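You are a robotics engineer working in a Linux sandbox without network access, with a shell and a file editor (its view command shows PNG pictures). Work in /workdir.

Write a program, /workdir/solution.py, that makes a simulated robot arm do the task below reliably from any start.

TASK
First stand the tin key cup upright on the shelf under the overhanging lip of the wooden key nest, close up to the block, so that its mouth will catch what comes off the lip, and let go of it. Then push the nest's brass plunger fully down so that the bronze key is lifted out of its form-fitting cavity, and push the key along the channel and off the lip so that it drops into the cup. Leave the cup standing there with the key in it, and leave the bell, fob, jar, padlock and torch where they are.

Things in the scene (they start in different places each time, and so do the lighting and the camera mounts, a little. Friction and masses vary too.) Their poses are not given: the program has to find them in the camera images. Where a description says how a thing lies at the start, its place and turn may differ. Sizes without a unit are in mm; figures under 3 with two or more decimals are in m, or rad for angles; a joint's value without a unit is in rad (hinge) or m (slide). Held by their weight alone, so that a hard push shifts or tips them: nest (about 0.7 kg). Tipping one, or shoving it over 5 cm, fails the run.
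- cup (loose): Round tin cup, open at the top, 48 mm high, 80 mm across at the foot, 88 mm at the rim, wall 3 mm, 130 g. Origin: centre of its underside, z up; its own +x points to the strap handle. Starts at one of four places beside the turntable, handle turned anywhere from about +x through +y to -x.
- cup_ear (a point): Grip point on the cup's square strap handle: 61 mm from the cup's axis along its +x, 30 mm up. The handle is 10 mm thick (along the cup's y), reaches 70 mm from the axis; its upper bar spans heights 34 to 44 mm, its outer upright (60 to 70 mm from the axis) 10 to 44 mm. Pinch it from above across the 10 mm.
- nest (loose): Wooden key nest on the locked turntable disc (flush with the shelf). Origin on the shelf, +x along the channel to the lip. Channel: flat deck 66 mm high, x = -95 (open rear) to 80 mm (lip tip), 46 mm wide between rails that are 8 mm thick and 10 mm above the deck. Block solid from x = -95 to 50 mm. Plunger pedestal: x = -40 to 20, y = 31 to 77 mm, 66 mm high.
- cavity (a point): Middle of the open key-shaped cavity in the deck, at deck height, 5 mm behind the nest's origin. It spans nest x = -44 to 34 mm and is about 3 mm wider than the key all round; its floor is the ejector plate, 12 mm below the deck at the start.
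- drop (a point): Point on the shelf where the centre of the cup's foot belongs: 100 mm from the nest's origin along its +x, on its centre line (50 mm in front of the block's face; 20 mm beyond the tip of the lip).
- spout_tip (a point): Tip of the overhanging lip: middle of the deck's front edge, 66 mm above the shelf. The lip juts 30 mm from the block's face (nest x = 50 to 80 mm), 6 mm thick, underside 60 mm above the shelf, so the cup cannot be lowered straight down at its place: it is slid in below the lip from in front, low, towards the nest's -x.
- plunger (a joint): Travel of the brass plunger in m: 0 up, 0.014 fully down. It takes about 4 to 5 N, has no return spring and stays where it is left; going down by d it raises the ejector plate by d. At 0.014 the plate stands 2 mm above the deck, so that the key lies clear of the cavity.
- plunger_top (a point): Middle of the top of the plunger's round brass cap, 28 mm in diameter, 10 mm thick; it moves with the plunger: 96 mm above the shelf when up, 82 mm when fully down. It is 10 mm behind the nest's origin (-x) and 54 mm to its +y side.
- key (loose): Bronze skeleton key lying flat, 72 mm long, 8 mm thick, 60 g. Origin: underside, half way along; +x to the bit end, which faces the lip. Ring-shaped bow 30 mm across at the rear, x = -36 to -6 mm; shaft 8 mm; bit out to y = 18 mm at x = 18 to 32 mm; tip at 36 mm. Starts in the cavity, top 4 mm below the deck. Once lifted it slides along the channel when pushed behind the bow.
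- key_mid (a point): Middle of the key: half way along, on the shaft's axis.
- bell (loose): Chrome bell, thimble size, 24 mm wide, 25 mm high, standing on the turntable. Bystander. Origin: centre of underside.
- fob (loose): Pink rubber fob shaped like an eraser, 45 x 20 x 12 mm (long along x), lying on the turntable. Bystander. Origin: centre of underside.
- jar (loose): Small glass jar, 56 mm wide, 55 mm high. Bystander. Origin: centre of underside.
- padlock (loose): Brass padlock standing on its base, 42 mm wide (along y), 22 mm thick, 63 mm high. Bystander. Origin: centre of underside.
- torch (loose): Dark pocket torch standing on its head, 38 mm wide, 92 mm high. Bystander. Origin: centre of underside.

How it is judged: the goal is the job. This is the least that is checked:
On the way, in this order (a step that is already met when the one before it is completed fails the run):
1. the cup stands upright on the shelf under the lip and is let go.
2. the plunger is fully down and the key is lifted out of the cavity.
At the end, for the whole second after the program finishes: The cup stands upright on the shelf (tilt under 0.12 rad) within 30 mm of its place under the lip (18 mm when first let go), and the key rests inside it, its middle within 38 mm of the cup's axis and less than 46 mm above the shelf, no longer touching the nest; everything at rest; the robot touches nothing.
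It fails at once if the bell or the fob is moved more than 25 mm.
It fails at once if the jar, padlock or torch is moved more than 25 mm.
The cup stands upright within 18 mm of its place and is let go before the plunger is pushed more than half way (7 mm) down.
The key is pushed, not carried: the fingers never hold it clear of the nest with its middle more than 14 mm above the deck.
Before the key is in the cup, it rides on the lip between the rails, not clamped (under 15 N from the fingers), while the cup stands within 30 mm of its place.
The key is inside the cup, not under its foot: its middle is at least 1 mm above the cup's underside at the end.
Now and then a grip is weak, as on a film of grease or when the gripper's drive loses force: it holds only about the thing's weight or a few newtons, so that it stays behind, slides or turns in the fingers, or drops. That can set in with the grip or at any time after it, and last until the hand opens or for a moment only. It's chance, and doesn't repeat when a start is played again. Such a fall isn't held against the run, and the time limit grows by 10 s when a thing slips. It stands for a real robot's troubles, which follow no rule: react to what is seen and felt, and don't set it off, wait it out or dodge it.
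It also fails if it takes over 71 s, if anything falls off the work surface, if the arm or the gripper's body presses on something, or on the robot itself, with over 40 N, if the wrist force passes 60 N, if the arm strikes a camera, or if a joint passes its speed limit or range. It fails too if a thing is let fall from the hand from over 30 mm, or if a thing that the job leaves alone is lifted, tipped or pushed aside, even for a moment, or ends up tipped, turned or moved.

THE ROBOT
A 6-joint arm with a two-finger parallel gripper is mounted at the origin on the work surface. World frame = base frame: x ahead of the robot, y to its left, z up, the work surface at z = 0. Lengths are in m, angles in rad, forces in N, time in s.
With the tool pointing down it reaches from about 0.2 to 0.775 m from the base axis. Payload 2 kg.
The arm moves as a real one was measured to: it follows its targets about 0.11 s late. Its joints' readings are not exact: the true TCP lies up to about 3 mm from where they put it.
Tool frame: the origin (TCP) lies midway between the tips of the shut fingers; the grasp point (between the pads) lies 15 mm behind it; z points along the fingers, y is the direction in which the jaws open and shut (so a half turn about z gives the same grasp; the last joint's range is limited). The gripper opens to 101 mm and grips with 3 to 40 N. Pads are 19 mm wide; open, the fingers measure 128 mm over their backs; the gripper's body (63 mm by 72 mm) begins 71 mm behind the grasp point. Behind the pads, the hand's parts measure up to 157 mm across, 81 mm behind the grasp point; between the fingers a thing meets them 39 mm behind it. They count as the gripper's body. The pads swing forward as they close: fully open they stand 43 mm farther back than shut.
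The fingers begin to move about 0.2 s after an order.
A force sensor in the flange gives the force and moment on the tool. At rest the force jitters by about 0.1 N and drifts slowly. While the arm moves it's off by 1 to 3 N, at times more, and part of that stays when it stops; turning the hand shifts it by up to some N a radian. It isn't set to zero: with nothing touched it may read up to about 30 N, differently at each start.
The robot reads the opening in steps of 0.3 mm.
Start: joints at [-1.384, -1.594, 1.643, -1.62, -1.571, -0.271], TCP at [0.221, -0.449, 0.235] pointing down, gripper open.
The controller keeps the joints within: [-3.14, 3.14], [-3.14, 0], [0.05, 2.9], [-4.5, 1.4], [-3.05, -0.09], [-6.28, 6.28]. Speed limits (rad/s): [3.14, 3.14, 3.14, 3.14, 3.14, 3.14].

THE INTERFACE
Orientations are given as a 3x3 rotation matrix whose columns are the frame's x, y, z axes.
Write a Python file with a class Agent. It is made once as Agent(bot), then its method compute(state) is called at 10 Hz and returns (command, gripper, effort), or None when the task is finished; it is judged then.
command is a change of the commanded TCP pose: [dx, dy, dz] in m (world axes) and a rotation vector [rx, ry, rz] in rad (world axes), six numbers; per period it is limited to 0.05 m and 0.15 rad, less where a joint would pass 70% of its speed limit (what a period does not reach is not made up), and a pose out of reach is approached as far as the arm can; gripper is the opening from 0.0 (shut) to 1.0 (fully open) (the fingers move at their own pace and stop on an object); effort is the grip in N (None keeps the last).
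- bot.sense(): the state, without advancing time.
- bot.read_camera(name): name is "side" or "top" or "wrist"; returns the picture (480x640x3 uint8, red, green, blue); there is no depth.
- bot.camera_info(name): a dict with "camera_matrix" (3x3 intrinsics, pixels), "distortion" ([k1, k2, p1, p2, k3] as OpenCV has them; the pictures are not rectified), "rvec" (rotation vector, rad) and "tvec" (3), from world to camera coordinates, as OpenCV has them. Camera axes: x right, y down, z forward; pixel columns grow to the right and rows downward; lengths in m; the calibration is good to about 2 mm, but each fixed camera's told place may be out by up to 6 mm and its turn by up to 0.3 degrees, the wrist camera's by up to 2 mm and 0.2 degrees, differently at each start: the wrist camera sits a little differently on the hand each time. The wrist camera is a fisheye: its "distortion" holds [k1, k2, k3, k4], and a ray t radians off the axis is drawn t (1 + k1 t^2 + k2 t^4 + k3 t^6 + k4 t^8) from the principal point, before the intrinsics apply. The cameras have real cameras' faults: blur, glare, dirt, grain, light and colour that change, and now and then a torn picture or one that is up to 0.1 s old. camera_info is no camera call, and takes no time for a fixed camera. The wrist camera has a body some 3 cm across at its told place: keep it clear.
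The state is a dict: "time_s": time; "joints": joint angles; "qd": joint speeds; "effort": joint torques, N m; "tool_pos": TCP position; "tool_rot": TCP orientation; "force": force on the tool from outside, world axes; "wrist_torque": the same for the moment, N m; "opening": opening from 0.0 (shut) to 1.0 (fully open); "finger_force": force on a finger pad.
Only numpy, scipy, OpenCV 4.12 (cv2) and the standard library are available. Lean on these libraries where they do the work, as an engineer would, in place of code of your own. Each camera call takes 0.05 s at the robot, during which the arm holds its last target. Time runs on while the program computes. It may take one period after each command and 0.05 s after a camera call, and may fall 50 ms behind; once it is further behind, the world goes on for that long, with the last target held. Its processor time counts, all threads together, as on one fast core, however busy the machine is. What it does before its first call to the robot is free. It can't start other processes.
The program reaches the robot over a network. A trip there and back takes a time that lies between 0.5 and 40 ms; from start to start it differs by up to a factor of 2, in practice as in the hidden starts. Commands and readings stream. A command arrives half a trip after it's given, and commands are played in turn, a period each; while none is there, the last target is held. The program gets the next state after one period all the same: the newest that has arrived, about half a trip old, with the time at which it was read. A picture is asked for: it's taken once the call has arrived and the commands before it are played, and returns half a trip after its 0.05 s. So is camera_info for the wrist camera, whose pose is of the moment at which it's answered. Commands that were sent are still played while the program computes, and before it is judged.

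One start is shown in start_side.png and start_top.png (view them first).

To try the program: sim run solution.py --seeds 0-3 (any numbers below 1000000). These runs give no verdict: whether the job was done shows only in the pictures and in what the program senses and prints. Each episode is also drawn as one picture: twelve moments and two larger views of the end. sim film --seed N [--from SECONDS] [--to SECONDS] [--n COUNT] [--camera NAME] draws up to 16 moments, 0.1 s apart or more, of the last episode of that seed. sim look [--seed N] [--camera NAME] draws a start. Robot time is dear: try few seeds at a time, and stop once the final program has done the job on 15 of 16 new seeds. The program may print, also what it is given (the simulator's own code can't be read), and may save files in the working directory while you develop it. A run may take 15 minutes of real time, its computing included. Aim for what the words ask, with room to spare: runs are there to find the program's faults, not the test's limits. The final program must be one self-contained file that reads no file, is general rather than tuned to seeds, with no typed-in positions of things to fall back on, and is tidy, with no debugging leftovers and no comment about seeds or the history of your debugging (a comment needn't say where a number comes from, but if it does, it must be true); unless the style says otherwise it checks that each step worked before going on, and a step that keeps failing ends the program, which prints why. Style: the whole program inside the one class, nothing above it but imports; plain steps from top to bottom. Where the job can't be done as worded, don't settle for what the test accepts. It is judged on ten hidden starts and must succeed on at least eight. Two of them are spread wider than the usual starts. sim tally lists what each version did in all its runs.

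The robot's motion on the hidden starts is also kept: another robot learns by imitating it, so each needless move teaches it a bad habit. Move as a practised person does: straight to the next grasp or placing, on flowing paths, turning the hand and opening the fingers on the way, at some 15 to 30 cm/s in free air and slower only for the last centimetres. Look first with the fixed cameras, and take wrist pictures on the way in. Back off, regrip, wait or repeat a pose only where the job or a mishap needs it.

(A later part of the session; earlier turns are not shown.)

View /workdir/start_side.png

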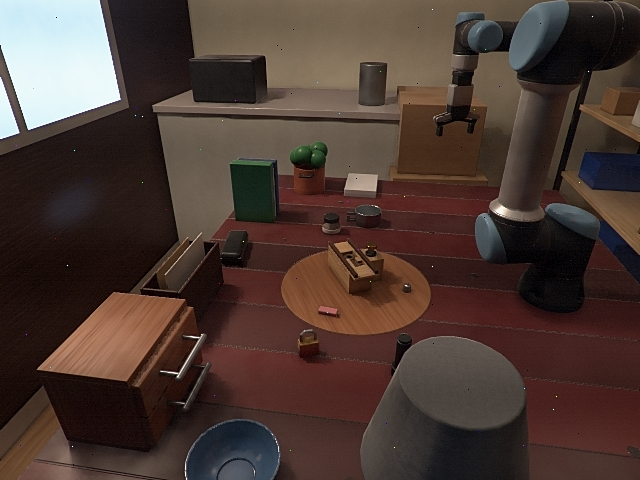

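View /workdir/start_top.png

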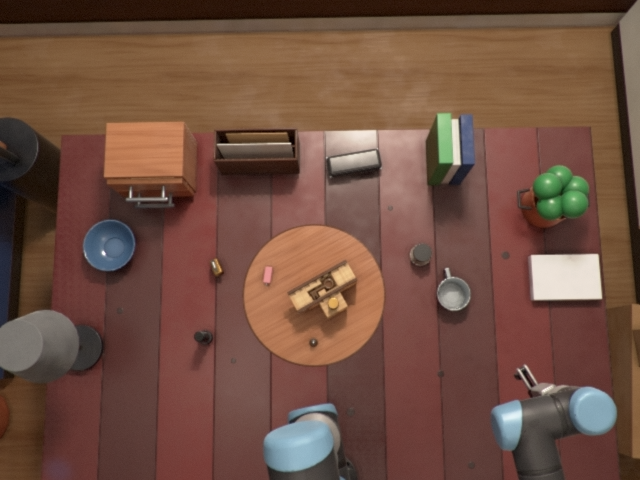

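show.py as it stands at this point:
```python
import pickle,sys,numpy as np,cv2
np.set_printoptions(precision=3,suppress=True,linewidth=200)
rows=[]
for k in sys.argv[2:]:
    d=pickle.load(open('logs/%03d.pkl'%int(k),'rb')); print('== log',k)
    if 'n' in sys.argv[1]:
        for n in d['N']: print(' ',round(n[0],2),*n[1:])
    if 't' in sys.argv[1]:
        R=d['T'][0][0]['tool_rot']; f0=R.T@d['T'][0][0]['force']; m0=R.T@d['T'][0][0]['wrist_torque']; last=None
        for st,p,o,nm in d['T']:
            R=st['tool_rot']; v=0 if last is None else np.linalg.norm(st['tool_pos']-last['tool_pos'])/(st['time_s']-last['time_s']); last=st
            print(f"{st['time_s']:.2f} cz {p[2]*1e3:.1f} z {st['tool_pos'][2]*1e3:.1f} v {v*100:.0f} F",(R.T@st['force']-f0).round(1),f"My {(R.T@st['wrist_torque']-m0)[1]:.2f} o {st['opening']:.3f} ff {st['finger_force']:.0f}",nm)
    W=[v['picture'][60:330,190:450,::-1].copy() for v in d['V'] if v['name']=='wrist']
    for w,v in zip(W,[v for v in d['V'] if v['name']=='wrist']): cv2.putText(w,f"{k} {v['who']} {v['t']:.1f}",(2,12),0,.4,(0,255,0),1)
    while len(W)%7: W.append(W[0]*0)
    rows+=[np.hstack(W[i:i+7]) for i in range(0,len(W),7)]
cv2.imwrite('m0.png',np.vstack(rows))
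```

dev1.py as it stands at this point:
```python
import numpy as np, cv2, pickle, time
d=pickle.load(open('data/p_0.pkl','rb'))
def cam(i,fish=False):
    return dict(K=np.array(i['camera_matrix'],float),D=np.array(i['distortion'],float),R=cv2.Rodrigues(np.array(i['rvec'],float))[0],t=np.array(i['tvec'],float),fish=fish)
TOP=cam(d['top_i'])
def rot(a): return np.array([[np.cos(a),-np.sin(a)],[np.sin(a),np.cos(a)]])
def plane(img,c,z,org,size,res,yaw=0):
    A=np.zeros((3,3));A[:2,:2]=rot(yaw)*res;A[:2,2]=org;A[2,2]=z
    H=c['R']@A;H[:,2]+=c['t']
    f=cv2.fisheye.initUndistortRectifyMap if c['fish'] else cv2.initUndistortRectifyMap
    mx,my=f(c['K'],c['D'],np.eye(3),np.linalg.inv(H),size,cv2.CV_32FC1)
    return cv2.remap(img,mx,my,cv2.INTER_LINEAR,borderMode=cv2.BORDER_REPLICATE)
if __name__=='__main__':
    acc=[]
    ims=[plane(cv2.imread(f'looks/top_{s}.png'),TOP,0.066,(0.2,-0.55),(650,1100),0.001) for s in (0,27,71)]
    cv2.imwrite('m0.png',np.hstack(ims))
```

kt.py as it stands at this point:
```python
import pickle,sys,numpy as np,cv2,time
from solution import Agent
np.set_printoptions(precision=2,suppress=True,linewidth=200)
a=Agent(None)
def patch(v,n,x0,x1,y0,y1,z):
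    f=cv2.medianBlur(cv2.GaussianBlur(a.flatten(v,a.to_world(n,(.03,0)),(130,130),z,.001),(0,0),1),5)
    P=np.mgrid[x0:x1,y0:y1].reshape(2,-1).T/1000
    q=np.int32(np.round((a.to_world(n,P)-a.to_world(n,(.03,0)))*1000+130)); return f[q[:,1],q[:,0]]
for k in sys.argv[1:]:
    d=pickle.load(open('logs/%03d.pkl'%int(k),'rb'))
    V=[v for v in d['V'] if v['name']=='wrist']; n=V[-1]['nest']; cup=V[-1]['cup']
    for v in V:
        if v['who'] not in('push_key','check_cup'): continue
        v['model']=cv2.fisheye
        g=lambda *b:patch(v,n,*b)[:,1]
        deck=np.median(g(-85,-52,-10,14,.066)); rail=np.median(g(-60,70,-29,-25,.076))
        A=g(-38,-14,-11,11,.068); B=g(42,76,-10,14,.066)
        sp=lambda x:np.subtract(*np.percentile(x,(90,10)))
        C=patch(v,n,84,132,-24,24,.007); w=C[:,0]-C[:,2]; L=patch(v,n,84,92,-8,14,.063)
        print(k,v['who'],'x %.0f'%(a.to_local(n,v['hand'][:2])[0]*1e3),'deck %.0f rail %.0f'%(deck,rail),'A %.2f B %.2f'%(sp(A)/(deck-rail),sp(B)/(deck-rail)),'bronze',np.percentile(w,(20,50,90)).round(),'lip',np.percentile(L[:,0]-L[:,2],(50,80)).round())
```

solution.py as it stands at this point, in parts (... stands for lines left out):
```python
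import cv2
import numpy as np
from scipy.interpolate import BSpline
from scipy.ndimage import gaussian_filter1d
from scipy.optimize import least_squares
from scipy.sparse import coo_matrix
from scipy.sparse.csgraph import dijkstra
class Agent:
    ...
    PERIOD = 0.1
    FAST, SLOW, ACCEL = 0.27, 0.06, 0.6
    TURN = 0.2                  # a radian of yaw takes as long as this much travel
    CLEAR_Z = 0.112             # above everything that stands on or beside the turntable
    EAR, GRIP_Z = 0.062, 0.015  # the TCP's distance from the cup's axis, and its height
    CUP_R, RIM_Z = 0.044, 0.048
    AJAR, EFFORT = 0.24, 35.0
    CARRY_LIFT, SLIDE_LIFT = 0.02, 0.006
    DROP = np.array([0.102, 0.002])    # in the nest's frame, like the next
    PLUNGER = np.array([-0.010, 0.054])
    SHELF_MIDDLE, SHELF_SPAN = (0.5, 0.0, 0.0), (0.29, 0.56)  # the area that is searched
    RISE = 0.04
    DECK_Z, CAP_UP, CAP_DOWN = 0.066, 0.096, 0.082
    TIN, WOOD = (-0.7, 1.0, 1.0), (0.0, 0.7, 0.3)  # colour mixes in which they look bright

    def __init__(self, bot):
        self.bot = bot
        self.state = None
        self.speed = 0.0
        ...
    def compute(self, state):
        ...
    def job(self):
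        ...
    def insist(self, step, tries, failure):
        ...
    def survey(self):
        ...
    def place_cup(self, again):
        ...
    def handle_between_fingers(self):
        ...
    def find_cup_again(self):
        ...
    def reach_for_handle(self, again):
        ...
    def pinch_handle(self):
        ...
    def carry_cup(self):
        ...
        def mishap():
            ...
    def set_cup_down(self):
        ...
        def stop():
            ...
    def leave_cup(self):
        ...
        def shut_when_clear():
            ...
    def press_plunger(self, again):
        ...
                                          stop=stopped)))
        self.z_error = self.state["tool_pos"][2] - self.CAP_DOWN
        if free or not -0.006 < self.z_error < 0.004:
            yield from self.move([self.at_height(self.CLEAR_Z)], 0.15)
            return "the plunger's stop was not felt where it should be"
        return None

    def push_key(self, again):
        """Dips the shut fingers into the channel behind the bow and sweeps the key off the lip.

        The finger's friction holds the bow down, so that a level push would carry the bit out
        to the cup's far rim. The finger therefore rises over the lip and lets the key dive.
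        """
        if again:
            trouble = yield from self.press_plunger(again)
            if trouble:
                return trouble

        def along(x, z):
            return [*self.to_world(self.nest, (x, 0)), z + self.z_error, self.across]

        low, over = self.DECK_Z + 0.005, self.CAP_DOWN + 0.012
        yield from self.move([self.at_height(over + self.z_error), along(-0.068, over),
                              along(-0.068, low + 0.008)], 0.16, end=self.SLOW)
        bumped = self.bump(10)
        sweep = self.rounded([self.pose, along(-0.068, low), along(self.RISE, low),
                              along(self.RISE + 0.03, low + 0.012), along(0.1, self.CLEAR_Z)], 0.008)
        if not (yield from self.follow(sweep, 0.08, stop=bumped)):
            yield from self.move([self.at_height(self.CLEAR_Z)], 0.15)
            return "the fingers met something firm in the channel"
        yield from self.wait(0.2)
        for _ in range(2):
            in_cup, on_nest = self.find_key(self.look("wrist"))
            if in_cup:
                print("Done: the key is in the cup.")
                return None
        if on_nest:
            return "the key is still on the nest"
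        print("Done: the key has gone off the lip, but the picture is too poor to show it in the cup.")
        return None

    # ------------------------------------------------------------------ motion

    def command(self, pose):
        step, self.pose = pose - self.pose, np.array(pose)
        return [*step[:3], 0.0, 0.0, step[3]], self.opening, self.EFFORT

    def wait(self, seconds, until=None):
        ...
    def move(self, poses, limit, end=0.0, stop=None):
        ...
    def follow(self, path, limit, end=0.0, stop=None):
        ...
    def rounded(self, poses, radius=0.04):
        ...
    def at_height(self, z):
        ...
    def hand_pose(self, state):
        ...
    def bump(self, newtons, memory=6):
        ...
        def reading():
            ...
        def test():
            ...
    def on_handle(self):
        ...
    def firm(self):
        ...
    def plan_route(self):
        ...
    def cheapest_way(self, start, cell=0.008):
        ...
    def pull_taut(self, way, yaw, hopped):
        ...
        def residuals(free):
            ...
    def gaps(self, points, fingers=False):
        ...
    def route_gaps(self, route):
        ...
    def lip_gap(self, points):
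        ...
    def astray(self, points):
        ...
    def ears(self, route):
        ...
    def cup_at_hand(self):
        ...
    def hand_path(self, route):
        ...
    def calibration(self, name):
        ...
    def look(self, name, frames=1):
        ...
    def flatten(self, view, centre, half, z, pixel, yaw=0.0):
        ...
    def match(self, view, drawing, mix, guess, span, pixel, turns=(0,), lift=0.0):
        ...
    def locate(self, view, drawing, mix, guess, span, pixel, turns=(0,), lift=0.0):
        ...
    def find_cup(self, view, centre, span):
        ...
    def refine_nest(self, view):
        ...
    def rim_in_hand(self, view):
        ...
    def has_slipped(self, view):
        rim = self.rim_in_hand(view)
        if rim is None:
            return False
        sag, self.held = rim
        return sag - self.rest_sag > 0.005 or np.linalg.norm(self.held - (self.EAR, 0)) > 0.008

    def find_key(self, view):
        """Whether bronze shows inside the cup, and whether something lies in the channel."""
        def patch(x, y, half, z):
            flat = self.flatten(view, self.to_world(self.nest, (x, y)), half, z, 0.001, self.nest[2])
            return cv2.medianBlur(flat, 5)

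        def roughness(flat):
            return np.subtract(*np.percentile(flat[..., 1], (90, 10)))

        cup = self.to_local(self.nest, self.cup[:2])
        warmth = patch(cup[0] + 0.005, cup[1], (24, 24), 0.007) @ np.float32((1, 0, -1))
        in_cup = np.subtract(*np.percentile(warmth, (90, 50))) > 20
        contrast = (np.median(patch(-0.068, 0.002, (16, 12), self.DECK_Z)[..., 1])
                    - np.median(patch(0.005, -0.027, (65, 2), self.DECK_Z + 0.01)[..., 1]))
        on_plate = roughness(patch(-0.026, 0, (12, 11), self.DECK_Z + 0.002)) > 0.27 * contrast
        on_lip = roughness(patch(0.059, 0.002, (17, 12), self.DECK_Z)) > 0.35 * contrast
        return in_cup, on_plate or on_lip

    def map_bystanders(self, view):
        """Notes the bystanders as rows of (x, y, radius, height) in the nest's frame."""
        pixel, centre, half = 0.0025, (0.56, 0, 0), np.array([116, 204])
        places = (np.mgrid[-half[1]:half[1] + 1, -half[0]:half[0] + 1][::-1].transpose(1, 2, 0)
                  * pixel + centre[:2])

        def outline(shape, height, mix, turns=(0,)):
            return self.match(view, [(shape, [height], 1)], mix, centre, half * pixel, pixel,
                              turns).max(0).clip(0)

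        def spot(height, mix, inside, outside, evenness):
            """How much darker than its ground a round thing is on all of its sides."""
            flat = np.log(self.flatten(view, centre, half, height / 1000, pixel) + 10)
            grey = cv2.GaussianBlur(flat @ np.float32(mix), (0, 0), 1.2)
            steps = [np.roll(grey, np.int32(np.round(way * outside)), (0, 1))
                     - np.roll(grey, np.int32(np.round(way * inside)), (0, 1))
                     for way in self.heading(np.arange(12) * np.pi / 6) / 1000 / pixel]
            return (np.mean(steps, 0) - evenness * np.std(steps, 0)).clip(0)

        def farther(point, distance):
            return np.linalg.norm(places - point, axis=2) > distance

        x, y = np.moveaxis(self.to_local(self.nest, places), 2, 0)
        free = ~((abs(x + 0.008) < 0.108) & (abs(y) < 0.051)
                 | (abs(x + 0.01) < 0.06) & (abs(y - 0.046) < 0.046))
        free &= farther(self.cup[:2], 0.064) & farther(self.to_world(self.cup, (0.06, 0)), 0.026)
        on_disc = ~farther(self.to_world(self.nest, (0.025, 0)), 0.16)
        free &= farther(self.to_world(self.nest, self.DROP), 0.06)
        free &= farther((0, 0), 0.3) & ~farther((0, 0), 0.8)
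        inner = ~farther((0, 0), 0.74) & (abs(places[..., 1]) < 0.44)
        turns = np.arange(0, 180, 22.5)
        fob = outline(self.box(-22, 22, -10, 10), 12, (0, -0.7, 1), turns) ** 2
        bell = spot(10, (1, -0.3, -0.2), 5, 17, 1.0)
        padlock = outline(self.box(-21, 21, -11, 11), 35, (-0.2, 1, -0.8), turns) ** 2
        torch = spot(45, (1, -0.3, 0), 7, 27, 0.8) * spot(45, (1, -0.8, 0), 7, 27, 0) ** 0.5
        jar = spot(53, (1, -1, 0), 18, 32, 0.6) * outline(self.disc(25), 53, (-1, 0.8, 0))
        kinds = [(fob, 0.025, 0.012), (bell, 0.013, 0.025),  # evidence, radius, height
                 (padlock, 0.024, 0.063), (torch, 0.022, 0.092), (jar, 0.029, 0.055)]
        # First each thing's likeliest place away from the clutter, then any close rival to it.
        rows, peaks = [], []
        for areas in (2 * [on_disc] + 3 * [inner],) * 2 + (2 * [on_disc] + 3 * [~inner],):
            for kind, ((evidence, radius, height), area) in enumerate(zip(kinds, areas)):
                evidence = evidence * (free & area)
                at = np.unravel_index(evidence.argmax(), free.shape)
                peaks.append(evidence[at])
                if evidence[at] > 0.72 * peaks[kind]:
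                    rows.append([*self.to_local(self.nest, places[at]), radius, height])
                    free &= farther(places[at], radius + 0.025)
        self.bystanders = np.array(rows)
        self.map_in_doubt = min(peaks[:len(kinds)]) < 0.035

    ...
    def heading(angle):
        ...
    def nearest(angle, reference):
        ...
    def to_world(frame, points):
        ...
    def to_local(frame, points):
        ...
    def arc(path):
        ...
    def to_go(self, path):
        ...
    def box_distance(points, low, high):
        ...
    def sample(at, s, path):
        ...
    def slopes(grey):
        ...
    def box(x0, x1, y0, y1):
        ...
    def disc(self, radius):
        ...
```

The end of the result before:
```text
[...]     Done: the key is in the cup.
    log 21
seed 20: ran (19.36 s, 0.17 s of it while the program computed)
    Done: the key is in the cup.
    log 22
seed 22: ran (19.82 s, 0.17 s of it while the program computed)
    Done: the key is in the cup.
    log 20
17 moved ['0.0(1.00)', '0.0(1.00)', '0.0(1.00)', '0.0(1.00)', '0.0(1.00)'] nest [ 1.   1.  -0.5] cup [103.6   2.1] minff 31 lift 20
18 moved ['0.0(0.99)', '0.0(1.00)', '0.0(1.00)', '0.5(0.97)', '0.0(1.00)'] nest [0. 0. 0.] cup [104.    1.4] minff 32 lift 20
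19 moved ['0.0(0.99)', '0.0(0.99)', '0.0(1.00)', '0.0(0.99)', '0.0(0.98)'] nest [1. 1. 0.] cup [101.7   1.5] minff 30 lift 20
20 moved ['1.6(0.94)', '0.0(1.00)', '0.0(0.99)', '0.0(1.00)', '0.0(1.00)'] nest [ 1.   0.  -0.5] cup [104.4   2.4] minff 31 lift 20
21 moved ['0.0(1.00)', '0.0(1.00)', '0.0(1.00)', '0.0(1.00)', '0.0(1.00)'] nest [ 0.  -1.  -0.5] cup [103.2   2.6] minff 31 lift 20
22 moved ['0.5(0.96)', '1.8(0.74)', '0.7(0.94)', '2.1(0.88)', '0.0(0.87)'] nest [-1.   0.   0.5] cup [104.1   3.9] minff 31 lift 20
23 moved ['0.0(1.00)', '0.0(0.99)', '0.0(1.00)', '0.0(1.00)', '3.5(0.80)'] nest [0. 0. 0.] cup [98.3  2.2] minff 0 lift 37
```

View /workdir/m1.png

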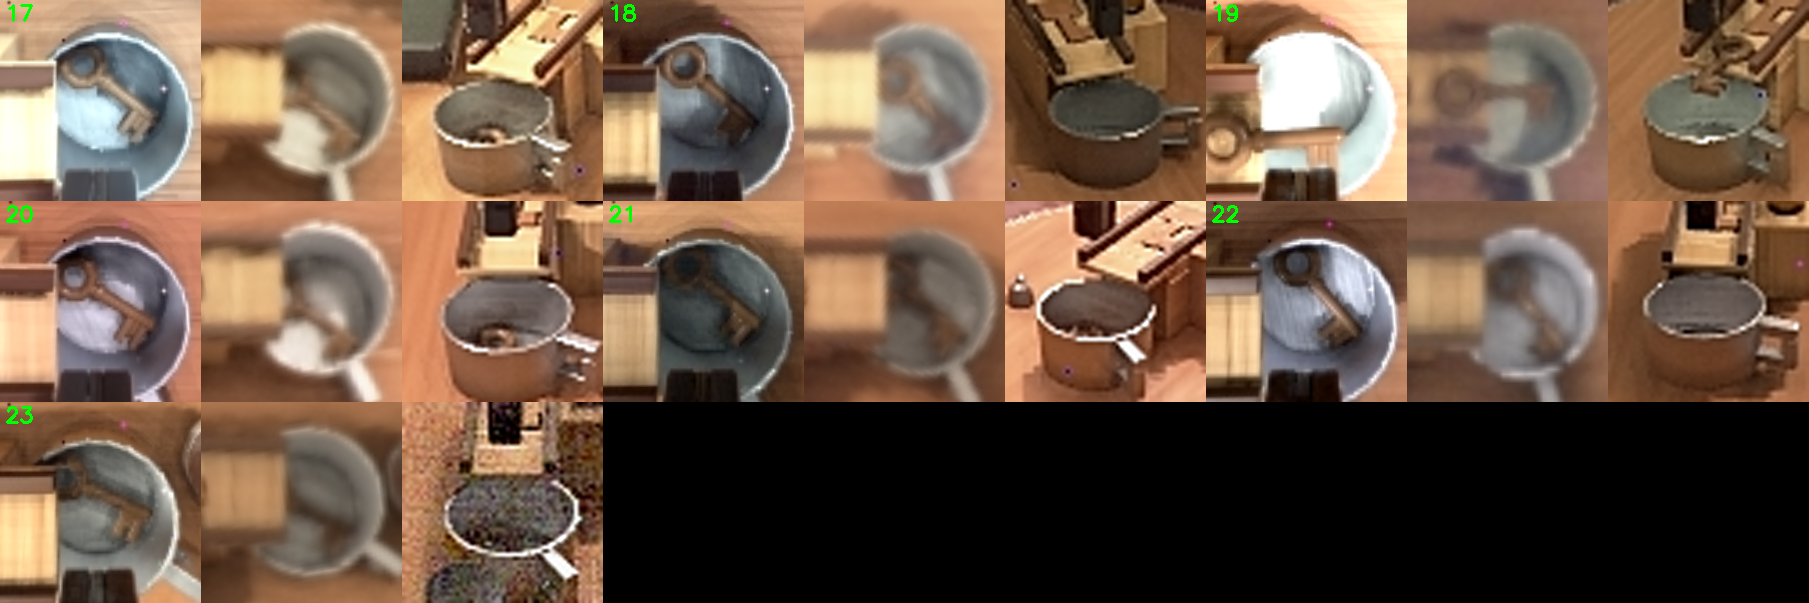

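```bash
cd /workdir; cat > kt.py <<'E'
import pickle,sys,numpy as np,cv2,time
from solution import Agent
np.set_printoptions(precision=2,suppress=True,linewidth=200)
a=Agent(None)
for k in sys.argv[1:]:
    d=pickle.load(open('logs/%03d.pkl'%int(k),'rb'))
    v=[v for v in d['V'] if v['name']=='wrist'][-1]; n=v['nest']; v['model']=cv2.fisheye
    def patch(x,y,half,z): return cv2.medianBlur(a.flatten(v,a.to_world(n,(x,y)),half,z,.001,n[2]),5)
    sp=lambda x:np.subtract(*np.percentile(x,(90,10)))
    con=np.median(patch(-0.068, 0.002, (16, 12),.066)[...,1])-np.median(patch(0.005, -0.027, (65, 2),.076)[...,1])
    cup=a.to_local(n,v['cup'][:2]); W=lambda p:p@np.float32((1,0,-1))
    w=W(patch(cup[0]+.005,cup[1],(24,24),.007)); L=W(patch(.094,.004,(10,10),.063)); L2=W(patch(.088,.003,(4,13),.063))
    print(k,'con %.0f A %.2f B %.2f'%(con,sp(patch(-.026,0,(12,11),.068)[...,1])/con,sp(patch(.059,.002,(17,12),.066)[...,1])/con),'cup %.0f'%np.subtract(*np.percentile(w,(90,50))),'wall %.0f %.0f'%(sp(L),sp(L2)),'vs floor %.0f'%(np.percentile(L,80)-np.percentile(w,30)))
d=pickle.load(open('logs/023.pkl','rb')); v0,v1=d['V'][0],d['V'][-1]; v0['model']=v1['model']=cv2
p=a.to_world(d['V'][1]['nest'],d['by'][4,:2]); o=[a.flatten(v,p,(200,200),.053,.0004)[...,::-1].astype(np.uint8).copy() for v in (v0,v1)]
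for f in o: cv2.circle(f,(200,200),62,(0,255,0),1)
cv2.imwrite('m1.png',np.hstack(o+[cv2.absdiff(*o)*3]))
E
python3 kt.py 0 1 $(seq 3 23)
```

View /workdir/m1.png

```text
0 con 134 A 0.12 B 0.22 cup 37 wall 28 9 vs floor 10
1 con 50 A 0.00 B 0.00 cup 0 wall 7 12 vs floor 0
3 con 147 A 0.16 B 0.21 cup 40 wall 2 4 vs floor 0
4 con 119 A 0.24 B 0.70 cup 41 wall 36 27 vs floor 39
5 con 69 A 0.06 B 0.00 cup 61 wall 8 29 vs floor 0
6 con 138 A 0.16 B 0.22 cup 41 wall 7 16 vs floor -1
7 con 135 A 0.06 B 0.00 cup 64 wall 12 13 vs floor 2
8 con 134 A 0.11 B 0.19 cup 19 wall 9 7 vs floor 3
9 con 42 A 0.19 B 0.00 cup 42 wall 7 9 vs floor 2
10 con 121 A 0.11 B 0.21 cup 57 wall 6 7 vs floor 0
11 con 146 A 0.10 B 0.21 cup 40 wall 17 19 vs floor -5
12 con 132 A 0.21 B 0.22 cup 54 wall 5 6 vs floor -2
13 con 73 A 0.62 B 0.00 cup 46 wall 9 20 vs floor 2
14 con 68 A 0.46 B 0.62 cup 70 wall 26 13 vs floor 0
15 con 118 A 0.30 B 0.29 cup 41 wall 3 5 vs floor -2
16 con 125 A 0.26 B 0.62 cup 35 wall 57 54 vs floor 56
17 con 140 A 0.09 B 0.00 cup 60 wall 12 13 vs floor 0
18 con 132 A 0.12 B 0.21 cup 41 wall 6 7 vs floor 5
19 con 161 A 0.30 B 0.99 cup 0 wall 93 83 vs floor 76
20 con 151 A 0.09 B 0.17 cup 60 wall 4 5 vs floor -4
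21 con 102 A 0.15 B 0.25 cup 28 wall 2 4 vs floor 0
22 con 89 A 0.73 B 0.28 cup 45 wall 6 7 vs floor 1
23 con 126 A 0.25 B 0.22 cup 34 wall 5 6 vs floor -1
```

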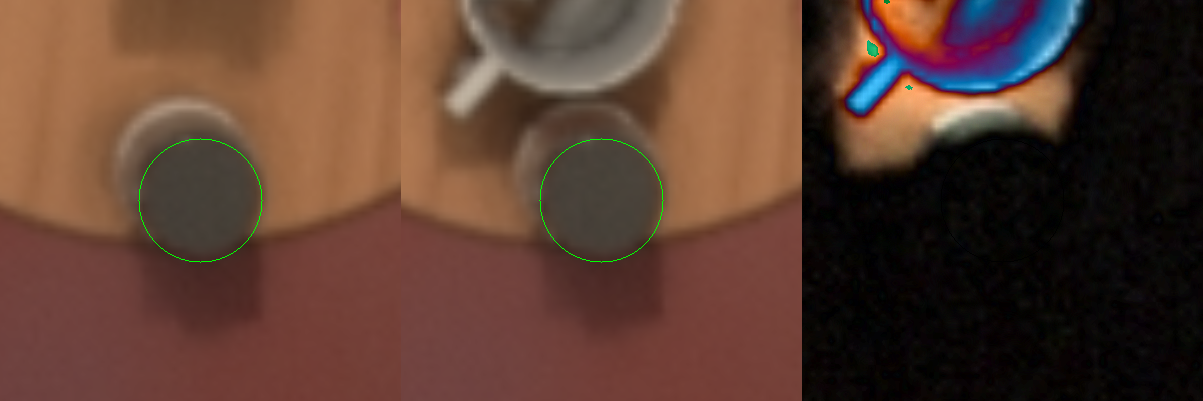

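```bash
cd /workdir; python3 - <<'E'
s=open('solution.py').read()
def rep(a,b):
    global s
    assert s.count(a)==1,a
    s=s.replace(a,b)
def between(a,b,new):
    global s
    i=s.index(a); j=s.index(b,i); s=s[:i]+new+s[j:]
rep("    RISE = 0.04\n","")
between("    def push_key(","    # ------------------------------------------------------------------ motion",'''    def push_key(self, again):
        """Dips the shut fingers into the channel behind the bow and sweeps the key off the lip.

        The finger's friction holds the bow down, so that a level push would carry the bit out
        to the cup's far rim. The finger therefore rises once the key's weight is past the edge,
        and lets the key dive. A key that has stayed on the lip gets a level push to the end.
        """
        def along(x, z):
            return [*self.to_world(self.nest, (x, 0)), z + self.z_error, self.across]

        if again and self.key == "still in the cavity":
            trouble = yield from self.press_plunger(again)
            if trouble:
                return trouble
        low, over = self.DECK_Z + 0.005, max(self.CAP_DOWN + 0.012, self.pose[2])
        yield from self.move([self.at_height(over + self.z_error), along(-0.068, over),
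                              along(-0.068, low + 0.008)], 0.16, end=self.SLOW)
        if again and self.key == "caught on the lip":
            finish = [along(0.045, low), along(0.055, low - 0.002), along(0.085, low - 0.002)]
        else:
            finish = [along(0.04, low), along(0.07, low + 0.012)]
        sweep = self.rounded([self.pose, along(-0.068, low), *finish, along(0.1, self.CLEAR_Z)], 0.008)
        if not (yield from self.follow(sweep, 0.08, stop=self.bump(10))):
            yield from self.move([self.at_height(self.CLEAR_Z), along(0.1, self.CLEAR_Z)], 0.15)
        yield from self.wait(0.2)
        self.key = self.find_key(self.look("wrist"))
        if self.key != "in the cup":
            yield from self.wait(0.3)
            self.key = self.find_key(self.look("wrist"))
        if self.key in ("still in the cavity", "caught on the lip"):
            return f"the key is {self.key}"
        print(f"Done: the key is {self.key}.")
        return None

''')
between("    def find_key(","    def map_bystanders",'''    def find_key(self, view):
        """Where the key is, as seen from above the cup."""
        def patch(x, y, half, z):
            flat = self.flatten(view, self.to_world(self.nest, (x, y)), half, z, 0.001, self.nest[2])
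            return cv2.medianBlur(flat, 5)

        def bronze(x, y, half, z):
            """How much warmer than the tin around them the warmest parts of a patch are."""
            warmth = patch(x, y, (half + 35, half + 35), z) @ np.float32((1, 0, -1))
            relief = cv2.morphologyEx(warmth, cv2.MORPH_TOPHAT, np.ones((35, 35), np.uint8))
            return np.percentile(relief[35:-35, 35:-35], 85)

        cup = self.to_local(self.nest, self.cup[:2])
        self.dbg = bronze(0.094, 0.004, 10, self.DECK_Z - 0.003), bronze(cup[0] + 0.005, cup[1], 24, 0.007)
        if bronze(0.094, 0.004, 10, self.DECK_Z - 0.003) > 30:
            return "caught on the lip"
        if bronze(cup[0] + 0.005, cup[1], 24, 0.007) > 25:
            return "in the cup"
        deck = patch(-0.068, 0.002, (16, 12), self.DECK_Z)[..., 1]
        rail = patch(0.005, -0.027, (65, 2), self.DECK_Z + 0.01)[..., 1]
        plate = patch(-0.026, 0, (12, 11), self.DECK_Z + 0.002)[..., 1]
        if np.ptp(np.percentile(plate, (10, 90))) > 0.27 * (np.median(deck) - np.median(rail)):
            return "still in the cavity"
        return "gone from the nest, though it can't be made out in the cup"

''')
open('solution.py','w').write(s)
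E
cat > kt.py <<'E'
import pickle,sys,numpy as np,cv2,time
from solution import Agent
a=Agent(None)
for k in sys.argv[1:]:
    d=pickle.load(open('logs/%03d.pkl'%int(k),'rb'))
    v=[v for v in d['V'] if v['name']=='wrist'][-1]; a.nest=v['nest']; a.cup=v['cup']; v['model']=cv2.fisheye
    r=a.find_key(v); print(k,np.round(getattr(a,'dbg',0)),r)
E
python3 kt.py 0 1 $(seq 3 23)
```

```text
0 [16. 40.] in the cup
1 [22. 12.] gone from the nest, though it can't be made out in the cup
3 [ 2. 39.] in the cup
4 [10. 14.] gone from the nest, though it can't be made out in the cup
5 [ 3. 56.] in the cup
6 [ 4. 37.] in the cup
7 [ 4. 59.] in the cup
8 [ 8. 16.] gone from the nest, though it can't be made out in the cup
9 [ 2. 40.] in the cup
10 [ 4. 58.] in the cup
11 [ 5. 40.] in the cup
12 [ 2. 66.] in the cup
13 [ 7. 52.] in the cup
14 [17. 73.] in the cup
15 [ 3. 35.] in the cup
16 [58. 14.] caught on the lip
17 [ 2. 62.] in the cup
18 [ 6. 37.] in the cup
19 [84.  5.] caught on the lip
20 [ 1. 59.] in the cup
21 [ 2. 28.] in the cup
22 [ 3. 45.] in the cup
23 [ 3. 38.] in the cup
```

```bash
cd /workdir; sed -i '/self.dbg = bronze/d; s/24, 0.007) > 25/24, 0.007) > 22/' solution.py
run(){ sim run dev_run.py --seeds $1 | grep -E 'seed.*ran|peaks|: the|Done|log|STOP|rim|rror|line'; }
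cat solution.py wrap.txt | sed 's/along(0.04, low), along(0.07,/along(0.028, low), along(0.058,/' > dev_run.py; run 13
cat solution.py wrap.txt | sed 's/along(0.04, low), along(0.07,/along(0.05, low), along(0.08,/' > dev_run.py; run 68
mk(){ cat solution.py wrap.txt > dev_run.py; cat >> dev_run.py <<E
    t0=None; spent=False
    def firm(s): return True if $3 else super().firm()
    def carry_cup(s):
        if s.t0 is None: s.t0=s.state['time_s']
        return super().carry_cup()
    def command(s,p):
        c,o,e=super().command(p)
        if s.t0 is not None and not s.spent:
            t=s.state['time_s']-s.t0
            if o>0 or t>$2: s.spent=True
            elif t>=$1: e=3.0
        return c,o,e
E
}
mk 0 99 True; run 23; mk 1.5 99 True; run 29; mk 1.5 1.9 True; run 31; mk 1.5 99 False; run 42
python3 ver.py $(seq 24 29); python3 show.py n $(seq 26 29) | grep -v -E 'survey|find_cup'
```

View /workdir/m1.png

```text
seed 13: ran (24.77 s, 0.19 s of it while the program computed)
  peaks (forces smoothed over 0.04 s; joint_speed as a share of its limit): {'wrist_N': 22.91, 'joint_speed': 0.31}
    The rim can't be made out; going by where the cup was let go.
    15.8 s: the key is caught on the lip
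    Done: the key is in the cup.
    log 24
seed 68: ran (28.59 s, 0.47 s of it while the program computed)
  peaks (forces smoothed over 0.04 s; joint_speed as a share of its limit): {'wrist_N': 21.49, 'joint_speed': 0.45}
    19.6 s: the key is caught on the lip
    Done: the key is in the cup.
    log 25
seed 23: ran (23.27 s, 0.17 s of it while the program computed)
  peaks (forces smoothed over 0.04 s; joint_speed as a share of its limit): {'wrist_N': 25.19, 'joint_speed': 0.34}
    7.5 s: the cup did not come up with the hand
    Done: the key is in the cup.
    log 26
seed 29: ran (24.98 s, 0.18 s of it while the program computed)
  peaks (forces smoothed over 0.04 s; joint_speed as a share of its limit): {'wrist_N': 20.16, 'joint_speed': 0.41}
    9.2 s: the cup has slipped in the fingers
    11.1 s: the cup has slipped in the fingers
    Done: the key is in the cup.
    log 27
seed 31: ran (22.07 s, 0.18 s of it while the program computed)
  peaks (forces smoothed over 0.04 s; joint_speed as a share of its limit): {'wrist_N': 20.73, 'joint_speed': 0.42}
    Done: the key is in the cup.
    log 28
seed 42: ran (23.89 s, 0.17 s of it while the program computed)
  peaks (forces smoothed over 0.04 s; joint_speed as a share of its limit): {'wrist_N': 21.17, 'joint_speed': 0.33}
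    5.8 s: the grip gave way, or the cup met something, on the way to the lip
    Done: the key is in the cup.
    log 29
24 moved ['0.0(0.99)', '0.0(0.99)', '0.0(1.00)', '0.0(0.99)', '0.0(0.98)'] nest [0. 0. 0.] cup [104.9   1.2] minff 31 lift 20
25 moved ['0.0(1.00)', '0.0(0.99)', '0.0(1.00)', '0.0(1.00)', '0.5(0.72)'] nest [0. 0. 0.] cup [110.7   4.7] minff 0 lift 37
26 moved ['0.0(1.00)', '0.0(1.00)', '0.0(1.00)', '0.0(1.00)', '0.0(1.00)'] nest [ 1.   0.  -0.5] cup [101.1   2.6] minff 4 lift 20
27 moved ['0.0(1.00)', '0.0(1.00)', '0.0(1.00)', '0.0(1.00)', '0.0(1.00)'] nest [ 0. -1.  0.] cup [104.4   3.1] minff 2 lift 6
28 moved ['0.7(0.96)', '0.0(0.95)', '0.5(0.91)', '0.7(0.88)', '1.1(0.91)'] nest [1. 0. 0.] cup [105.    1.2] minff 4 lift 20
29 moved ['0.0(1.00)', '0.0(1.00)', '0.0(1.00)', '0.0(1.00)', '0.0(1.00)'] nest [-6.  -1.   0.5] cup [104.3  -3.9] minff 31 lift 20
== log 26
  4.66 reach_for_handle score 0.87 moved [-2.  1.] 0.0
  5.75 in hand (np.float64(1.6), array([62.,  0.]))
  6.35 in hand (np.float64(9.8), array([60.9,  0.9]))
  7.64 in hand (np.float64(1.6), array([60.9,  0.9]))
  7.93 in hand (np.float64(1.6), array([60.9,  0.9]))
  8.53 in hand (np.float64(1.8), array([60.9,  0.9]))
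  10.82 in hand (np.float64(1.9), array([61.3,  0.8]))
  10.82 refine_nest score 0.43 moved [1.2 0. ] 0.0
  14.11 refine_nest score 0.50 moved [0.  2.5] 0.0
  14.11 leave_cup score 0.49 moved [0. 2.] 0.0
  14.11 cup in nest [101.5   1.4]
== log 27
  3.07 reach_for_handle score 0.78 moved [-2. -2.] -2.0
  4.17 in hand (np.float64(2.4), array([61.1, -0.5]))
  4.77 in hand (np.float64(2.4), array([60.6,  0.4]))
  8.46 in hand (np.float64(8.3), array([59.9,  0.8]))
  9.25 in hand (np.float64(2.9), array([65.6,  2. ]))
  9.54 in hand (np.float64(2.8), array([65.6,  2. ]))
  10.04 in hand (np.float64(6.6), array([65.6,  0.6]))
  10.44 in hand (np.float64(8.6), array([64.9,  1.4]))
  11.23 in hand (np.float64(2.7), array([65.5,  0.7]))
  11.53 in hand (np.float64(2.7), array([65.5,  0.7]))
  12.02 in hand (np.float64(3.0), array([65.5,  0.7]))
  12.32 in hand (np.float64(3.0), array([65.5,  0.7]))
  12.32 refine_nest score 0.57 moved [2.5 1.3] -1.0
  15.72 refine_nest score 0.58 moved [-1.2  1.3] 1.0
  15.72 leave_cup score 0.48 moved [ 2. -1.] 0.0
  15.72 cup in nest [102.9  -0.2]
== log 28
  3.33 reach_for_handle score 0.85 moved [-11.  -2.] 0.0
  4.41 in hand (np.float64(2.8), array([61. , -0.3]))
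  4.99 in hand (np.float64(3.0), array([61.4, -1.3]))
  9.18 in hand (np.float64(6.6), array([62.1, -1.4]))
  9.18 refine_nest score 0.51 moved [ 2.5 -1.3] 1.0
  12.86 refine_nest score 0.50 moved [-1.2  0. ] 0.0
  12.86 leave_cup score 0.52 moved [ 1. -1.] 0.0
  12.86 cup in nest [103.3  -1. ]
== log 29
  2.56 reach_for_handle score 0.86 moved [-2.  3.] 0.0
  3.66 in hand (np.float64(3.0), array([61.1, -0.4]))
  4.26 in hand (np.float64(3.2), array([61.6,  0.9]))
  7.44 reach_for_handle score 0.81 moved [0. 0.] -2.0
  8.53 in hand (np.float64(3.3), array([62., -0.]))
  9.13 in hand (np.float64(3.3), array([62.1,  1. ]))
  11.33 in hand (np.float64(3.2), array([62.7,  1.2]))
  11.33 refine_nest score 0.39 moved [-1.2  2.5] 1.0
  14.72 refine_nest score 0.48 moved [-1.2 -1.3] 0.0
  14.72 leave_cup score 0.62 moved [1. 1.] 0.0
  14.72 cup in nest [103.7   0.4]
```

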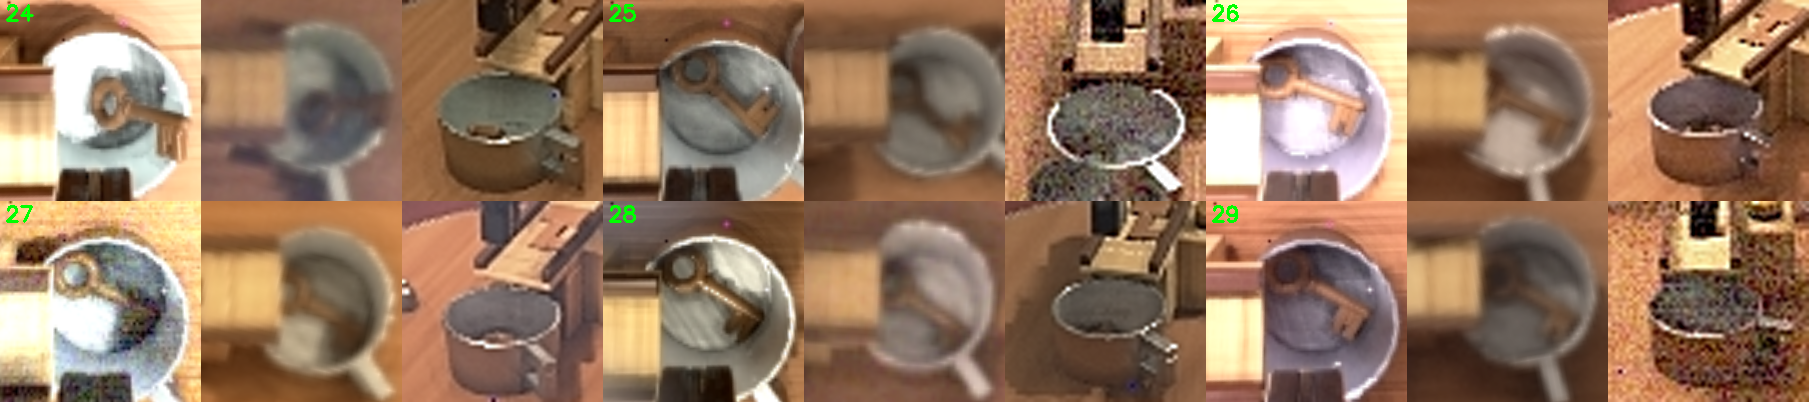

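```bash
cd /workdir; python3 show.py t 27 | awk '$1>8.2 && $1<11.4'; python3 show.py t 29 | awk '$1>4.9 && $1<6.2'; cat > df.py <<'E'
import pickle,sys,numpy as np,cv2
from solution import Agent
a=Agent(None); R=[]
for k in sys.argv[1:]:
    d=pickle.load(open('logs/%03d.pkl'%int(k),'rb')); v0,v1=d['V'][0],d['V'][-1]; v0['model']=v1['model']=cv2
    o=[a.flatten(v,d['V'][1]['nest'],(250,200),.066,.0008)[...,::-1].astype(np.uint8).copy() for v in (v0,v1)]
    R.append(np.hstack(o+[cv2.convertScaleAbs(cv2.absdiff(*o),alpha=3)]))
cv2.imwrite('m1.png',np.vstack(R))
E
python3 df.py 29 10 22
```

View /workdir/m1.png

```text
8.27 cz 21.0 z 22.9 v 9 F [-4.5 -4.5 -4.7] My -0.19 o 0.098 ff 4 place_cup/carry_cup
8.37 cz 19.0 z 21.9 v 7 F [-4.5 -4.6 -4.5] My -0.21 o 0.098 ff 4 place_cup/set_cup_down
8.56 cz 17.3 z 21.3 v 4 F [-4.9 -4.8 -4.3] My -0.22 o 0.098 ff 4 place_cup/set_cup_down
8.66 cz 15.8 z 20.2 v 1 F [-4.8 -4.9 -4.1] My -0.23 o 0.098 ff 4 place_cup/set_cup_down
8.76 cz 15.0 z 18.5 v 2 F [-4.3 -4.2 -4.1] My -0.21 o 0.098 ff 4 place_cup/set_cup_down
8.86 cz 15.0 z 16.9 v 2 F [-3.9 -4.2 -4.1] My -0.20 o 0.098 ff 4 place_cup/set_cup_down
8.96 cz 15.0 z 16.1 v 1 F [ -4.8  -3.3 -10.5] My -0.39 o 0.082 ff 39 place_cup/set_cup_down
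9.06 cz 15.0 z 15.9 v 0 F [ -5.1  -3.1 -11.6] My -0.38 o 0.082 ff 39 place_cup/set_cup_down
9.16 cz 15.0 z 15.4 v 1 F [-3.2 -4.3 -0.3] My 0.01 o 0.143 ff 0 place_cup/pinch_handle
9.35 cz 15.0 z 15.0 v 0 F [-3.1 -4.8 -0.6] My 0.03 o 0.241 ff 0 place_cup/pinch_handle
9.45 cz 15.0 z 15.0 v 0 F [-3.1 -4.8 -0.5] My 0.03 o 0.241 ff 0 place_cup/pinch_handle
9.64 cz 16.4 z 15.1 v 0 F [-2.1 -3.6 -3.8] My 0.22 o 0.087 ff 32 place_cup/carry_cup/move
9.74 cz 19.7 z 15.2 v 0 F [-2.8 -4.9 -1.5] My 0.19 o 0.087 ff 31 place_cup/carry_cup/move
9.84 cz 21.1 z 15.9 v 1 F [-3.  -4.9  0.5] My 0.03 o 0.093 ff 15 place_cup/carry_cup/move
9.94 cz 21.0 z 18.2 v 2 F [-3.5 -5.1  0.1] My 0.02 o 0.098 ff 2 place_cup/carry_cup
10.14 cz 21.0 z 21.0 v 1 F [-3.2 -4.7  0.5] My 0.03 o 0.098 ff 2 place_cup/carry_cup
10.24 cz 21.0 z 21.0 v 1 F [-2.9 -4.2  0. ] My 0.04 o 0.098 ff 2 place_cup/carry_cup
10.34 cz 18.9 z 21.0 v 2 F [-2.7 -3.7 -0.5] My 0.01 o 0.098 ff 2 place_cup/set_cup_down
10.54 cz 17.2 z 21.0 v 2 F [-2.6 -3.5 -0.3] My 0.00 o 0.098 ff 2 place_cup/set_cup_down
10.64 cz 15.8 z 19.8 v 1 F [-3.1 -3.4 -0.1] My 0.02 o 0.098 ff 2 place_cup/set_cup_down
10.74 cz 15.0 z 18.1 v 2 F [-3.2 -3.3 -0.8] My 0.03 o 0.098 ff 2 place_cup/set_cup_down
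10.84 cz 15.0 z 16.5 v 2 F [-2.9 -3.9  0.1] My 0.02 o 0.098 ff 2 place_cup/set_cup_down
10.94 cz 15.0 z 15.5 v 1 F [-3.1 -3.9 -0.1] My 0.03 o 0.098 ff 2 place_cup/set_cup_down
11.04 cz 15.0 z 15.1 v 0 F [-2.8 -3.9 -0.6] My 0.01 o 0.098 ff 2 place_cup/set_cup_down
11.14 cz 15.0 z 15.0 v 0 F [-2.9 -4.  -0.6] My 0.02 o 0.159 ff 0 place_cup/pinch_handle
11.33 cz 15.0 z 15.0 v 0 F [-2.5 -3.8 -0.5] My 0.02 o 0.241 ff 0 place_cup/pinch_handle
4.96 cz 35.0 z 35.1 v 23 F [ 8.  -3.5  2.3] My 0.02 o 0.090 ff 31 place_cup/carry_cup
5.06 cz 35.0 z 35.1 v 24 F [ 7.8 -5.   1.2] My 0.00 o 0.090 ff 31 place_cup/carry_cup
5.16 cz 35.0 z 35.1 v 24 F [ 9.  -5.9  2.4] My -0.00 o 0.090 ff 31 place_cup/carry_cup
5.26 cz 35.0 z 35.1 v 24 F [ 6.7 -3.2 -0.1] My -0.01 o 0.090 ff 31 place_cup/carry_cup
5.36 cz 32.5 z 35.1 v 24 F [ 7.8 -3.4  1.9] My 0.15 o 0.098 ff 6 place_cup/set_cup_down
5.46 cz 32.5 z 35.0 v 23 F [ 0.8 -3.5 -0.1] My -0.32 o 0.098 ff 3 place_cup/set_cup_down
5.56 cz 32.5 z 33.8 v 10 F [ 5.9 -1.5 -0.8] My 0.28 o 0.085 ff 39 place_cup/set_cup_down
5.66 cz 32.5 z 33.0 v 2 F [ 6.  -2.2 -2.2] My 0.61 o 0.085 ff 39 place_cup/set_cup_down
5.76 cz 35.1 z 32.7 v 1 F [ 5.3 -2.5  0.3] My 0.01 o 0.146 ff 0 place_cup/find_cup_again/move
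5.86 cz 42.5 z 32.6 v 0 F [ 5.7 -2.7  0.3] My 0.04 o 0.238 ff 0 place_cup/find_cup_again/move
5.96 cz 54.9 z 34.2 v 2 F [ 4.7 -3.   1.1] My 0.03 o 0.241 ff 0 place_cup/find_cup_again/move
6.06 cz 72.3 z 39.4 v 5 F [ 5.3 -2.4  1.3] My 0.03 o 0.241 ff 0 place_cup/find_cup_again/move
6.16 cz 89.6 z 49.5 v 10 F [ 5.  -2.3  1.1] My 0.01 o 0.241 ff 0 place_cup/find_cup_again/move
```

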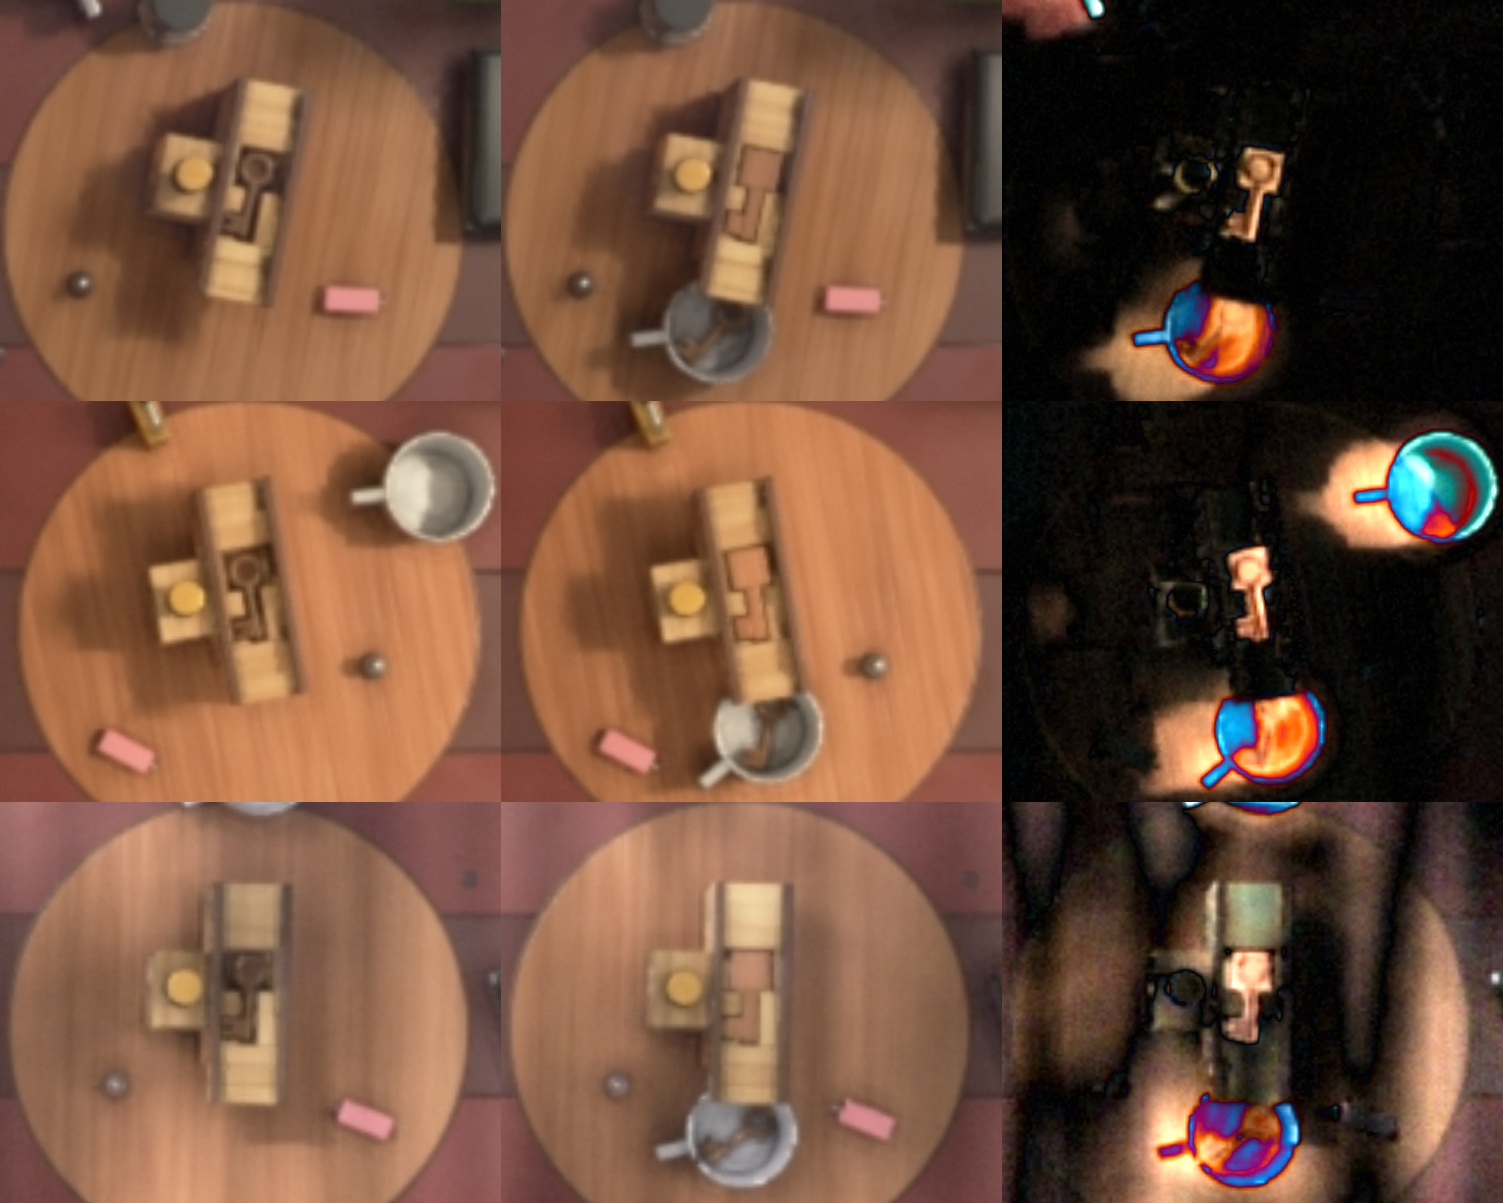

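```bash
cd /workdir; cat > lamp.py <<'E'
import pickle,numpy as np,cv2
from dev1 import cam
L,_=pickle.load(open('data/h_4.pkl','rb')); s,t=L[0],L[1]; o=[]
for l in (s,t): o.append(l['img'][...,::-1].copy())
cv2.imwrite('m1.png',np.hstack(o))
E
python3 lamp.py
```

View /workdir/m1.png

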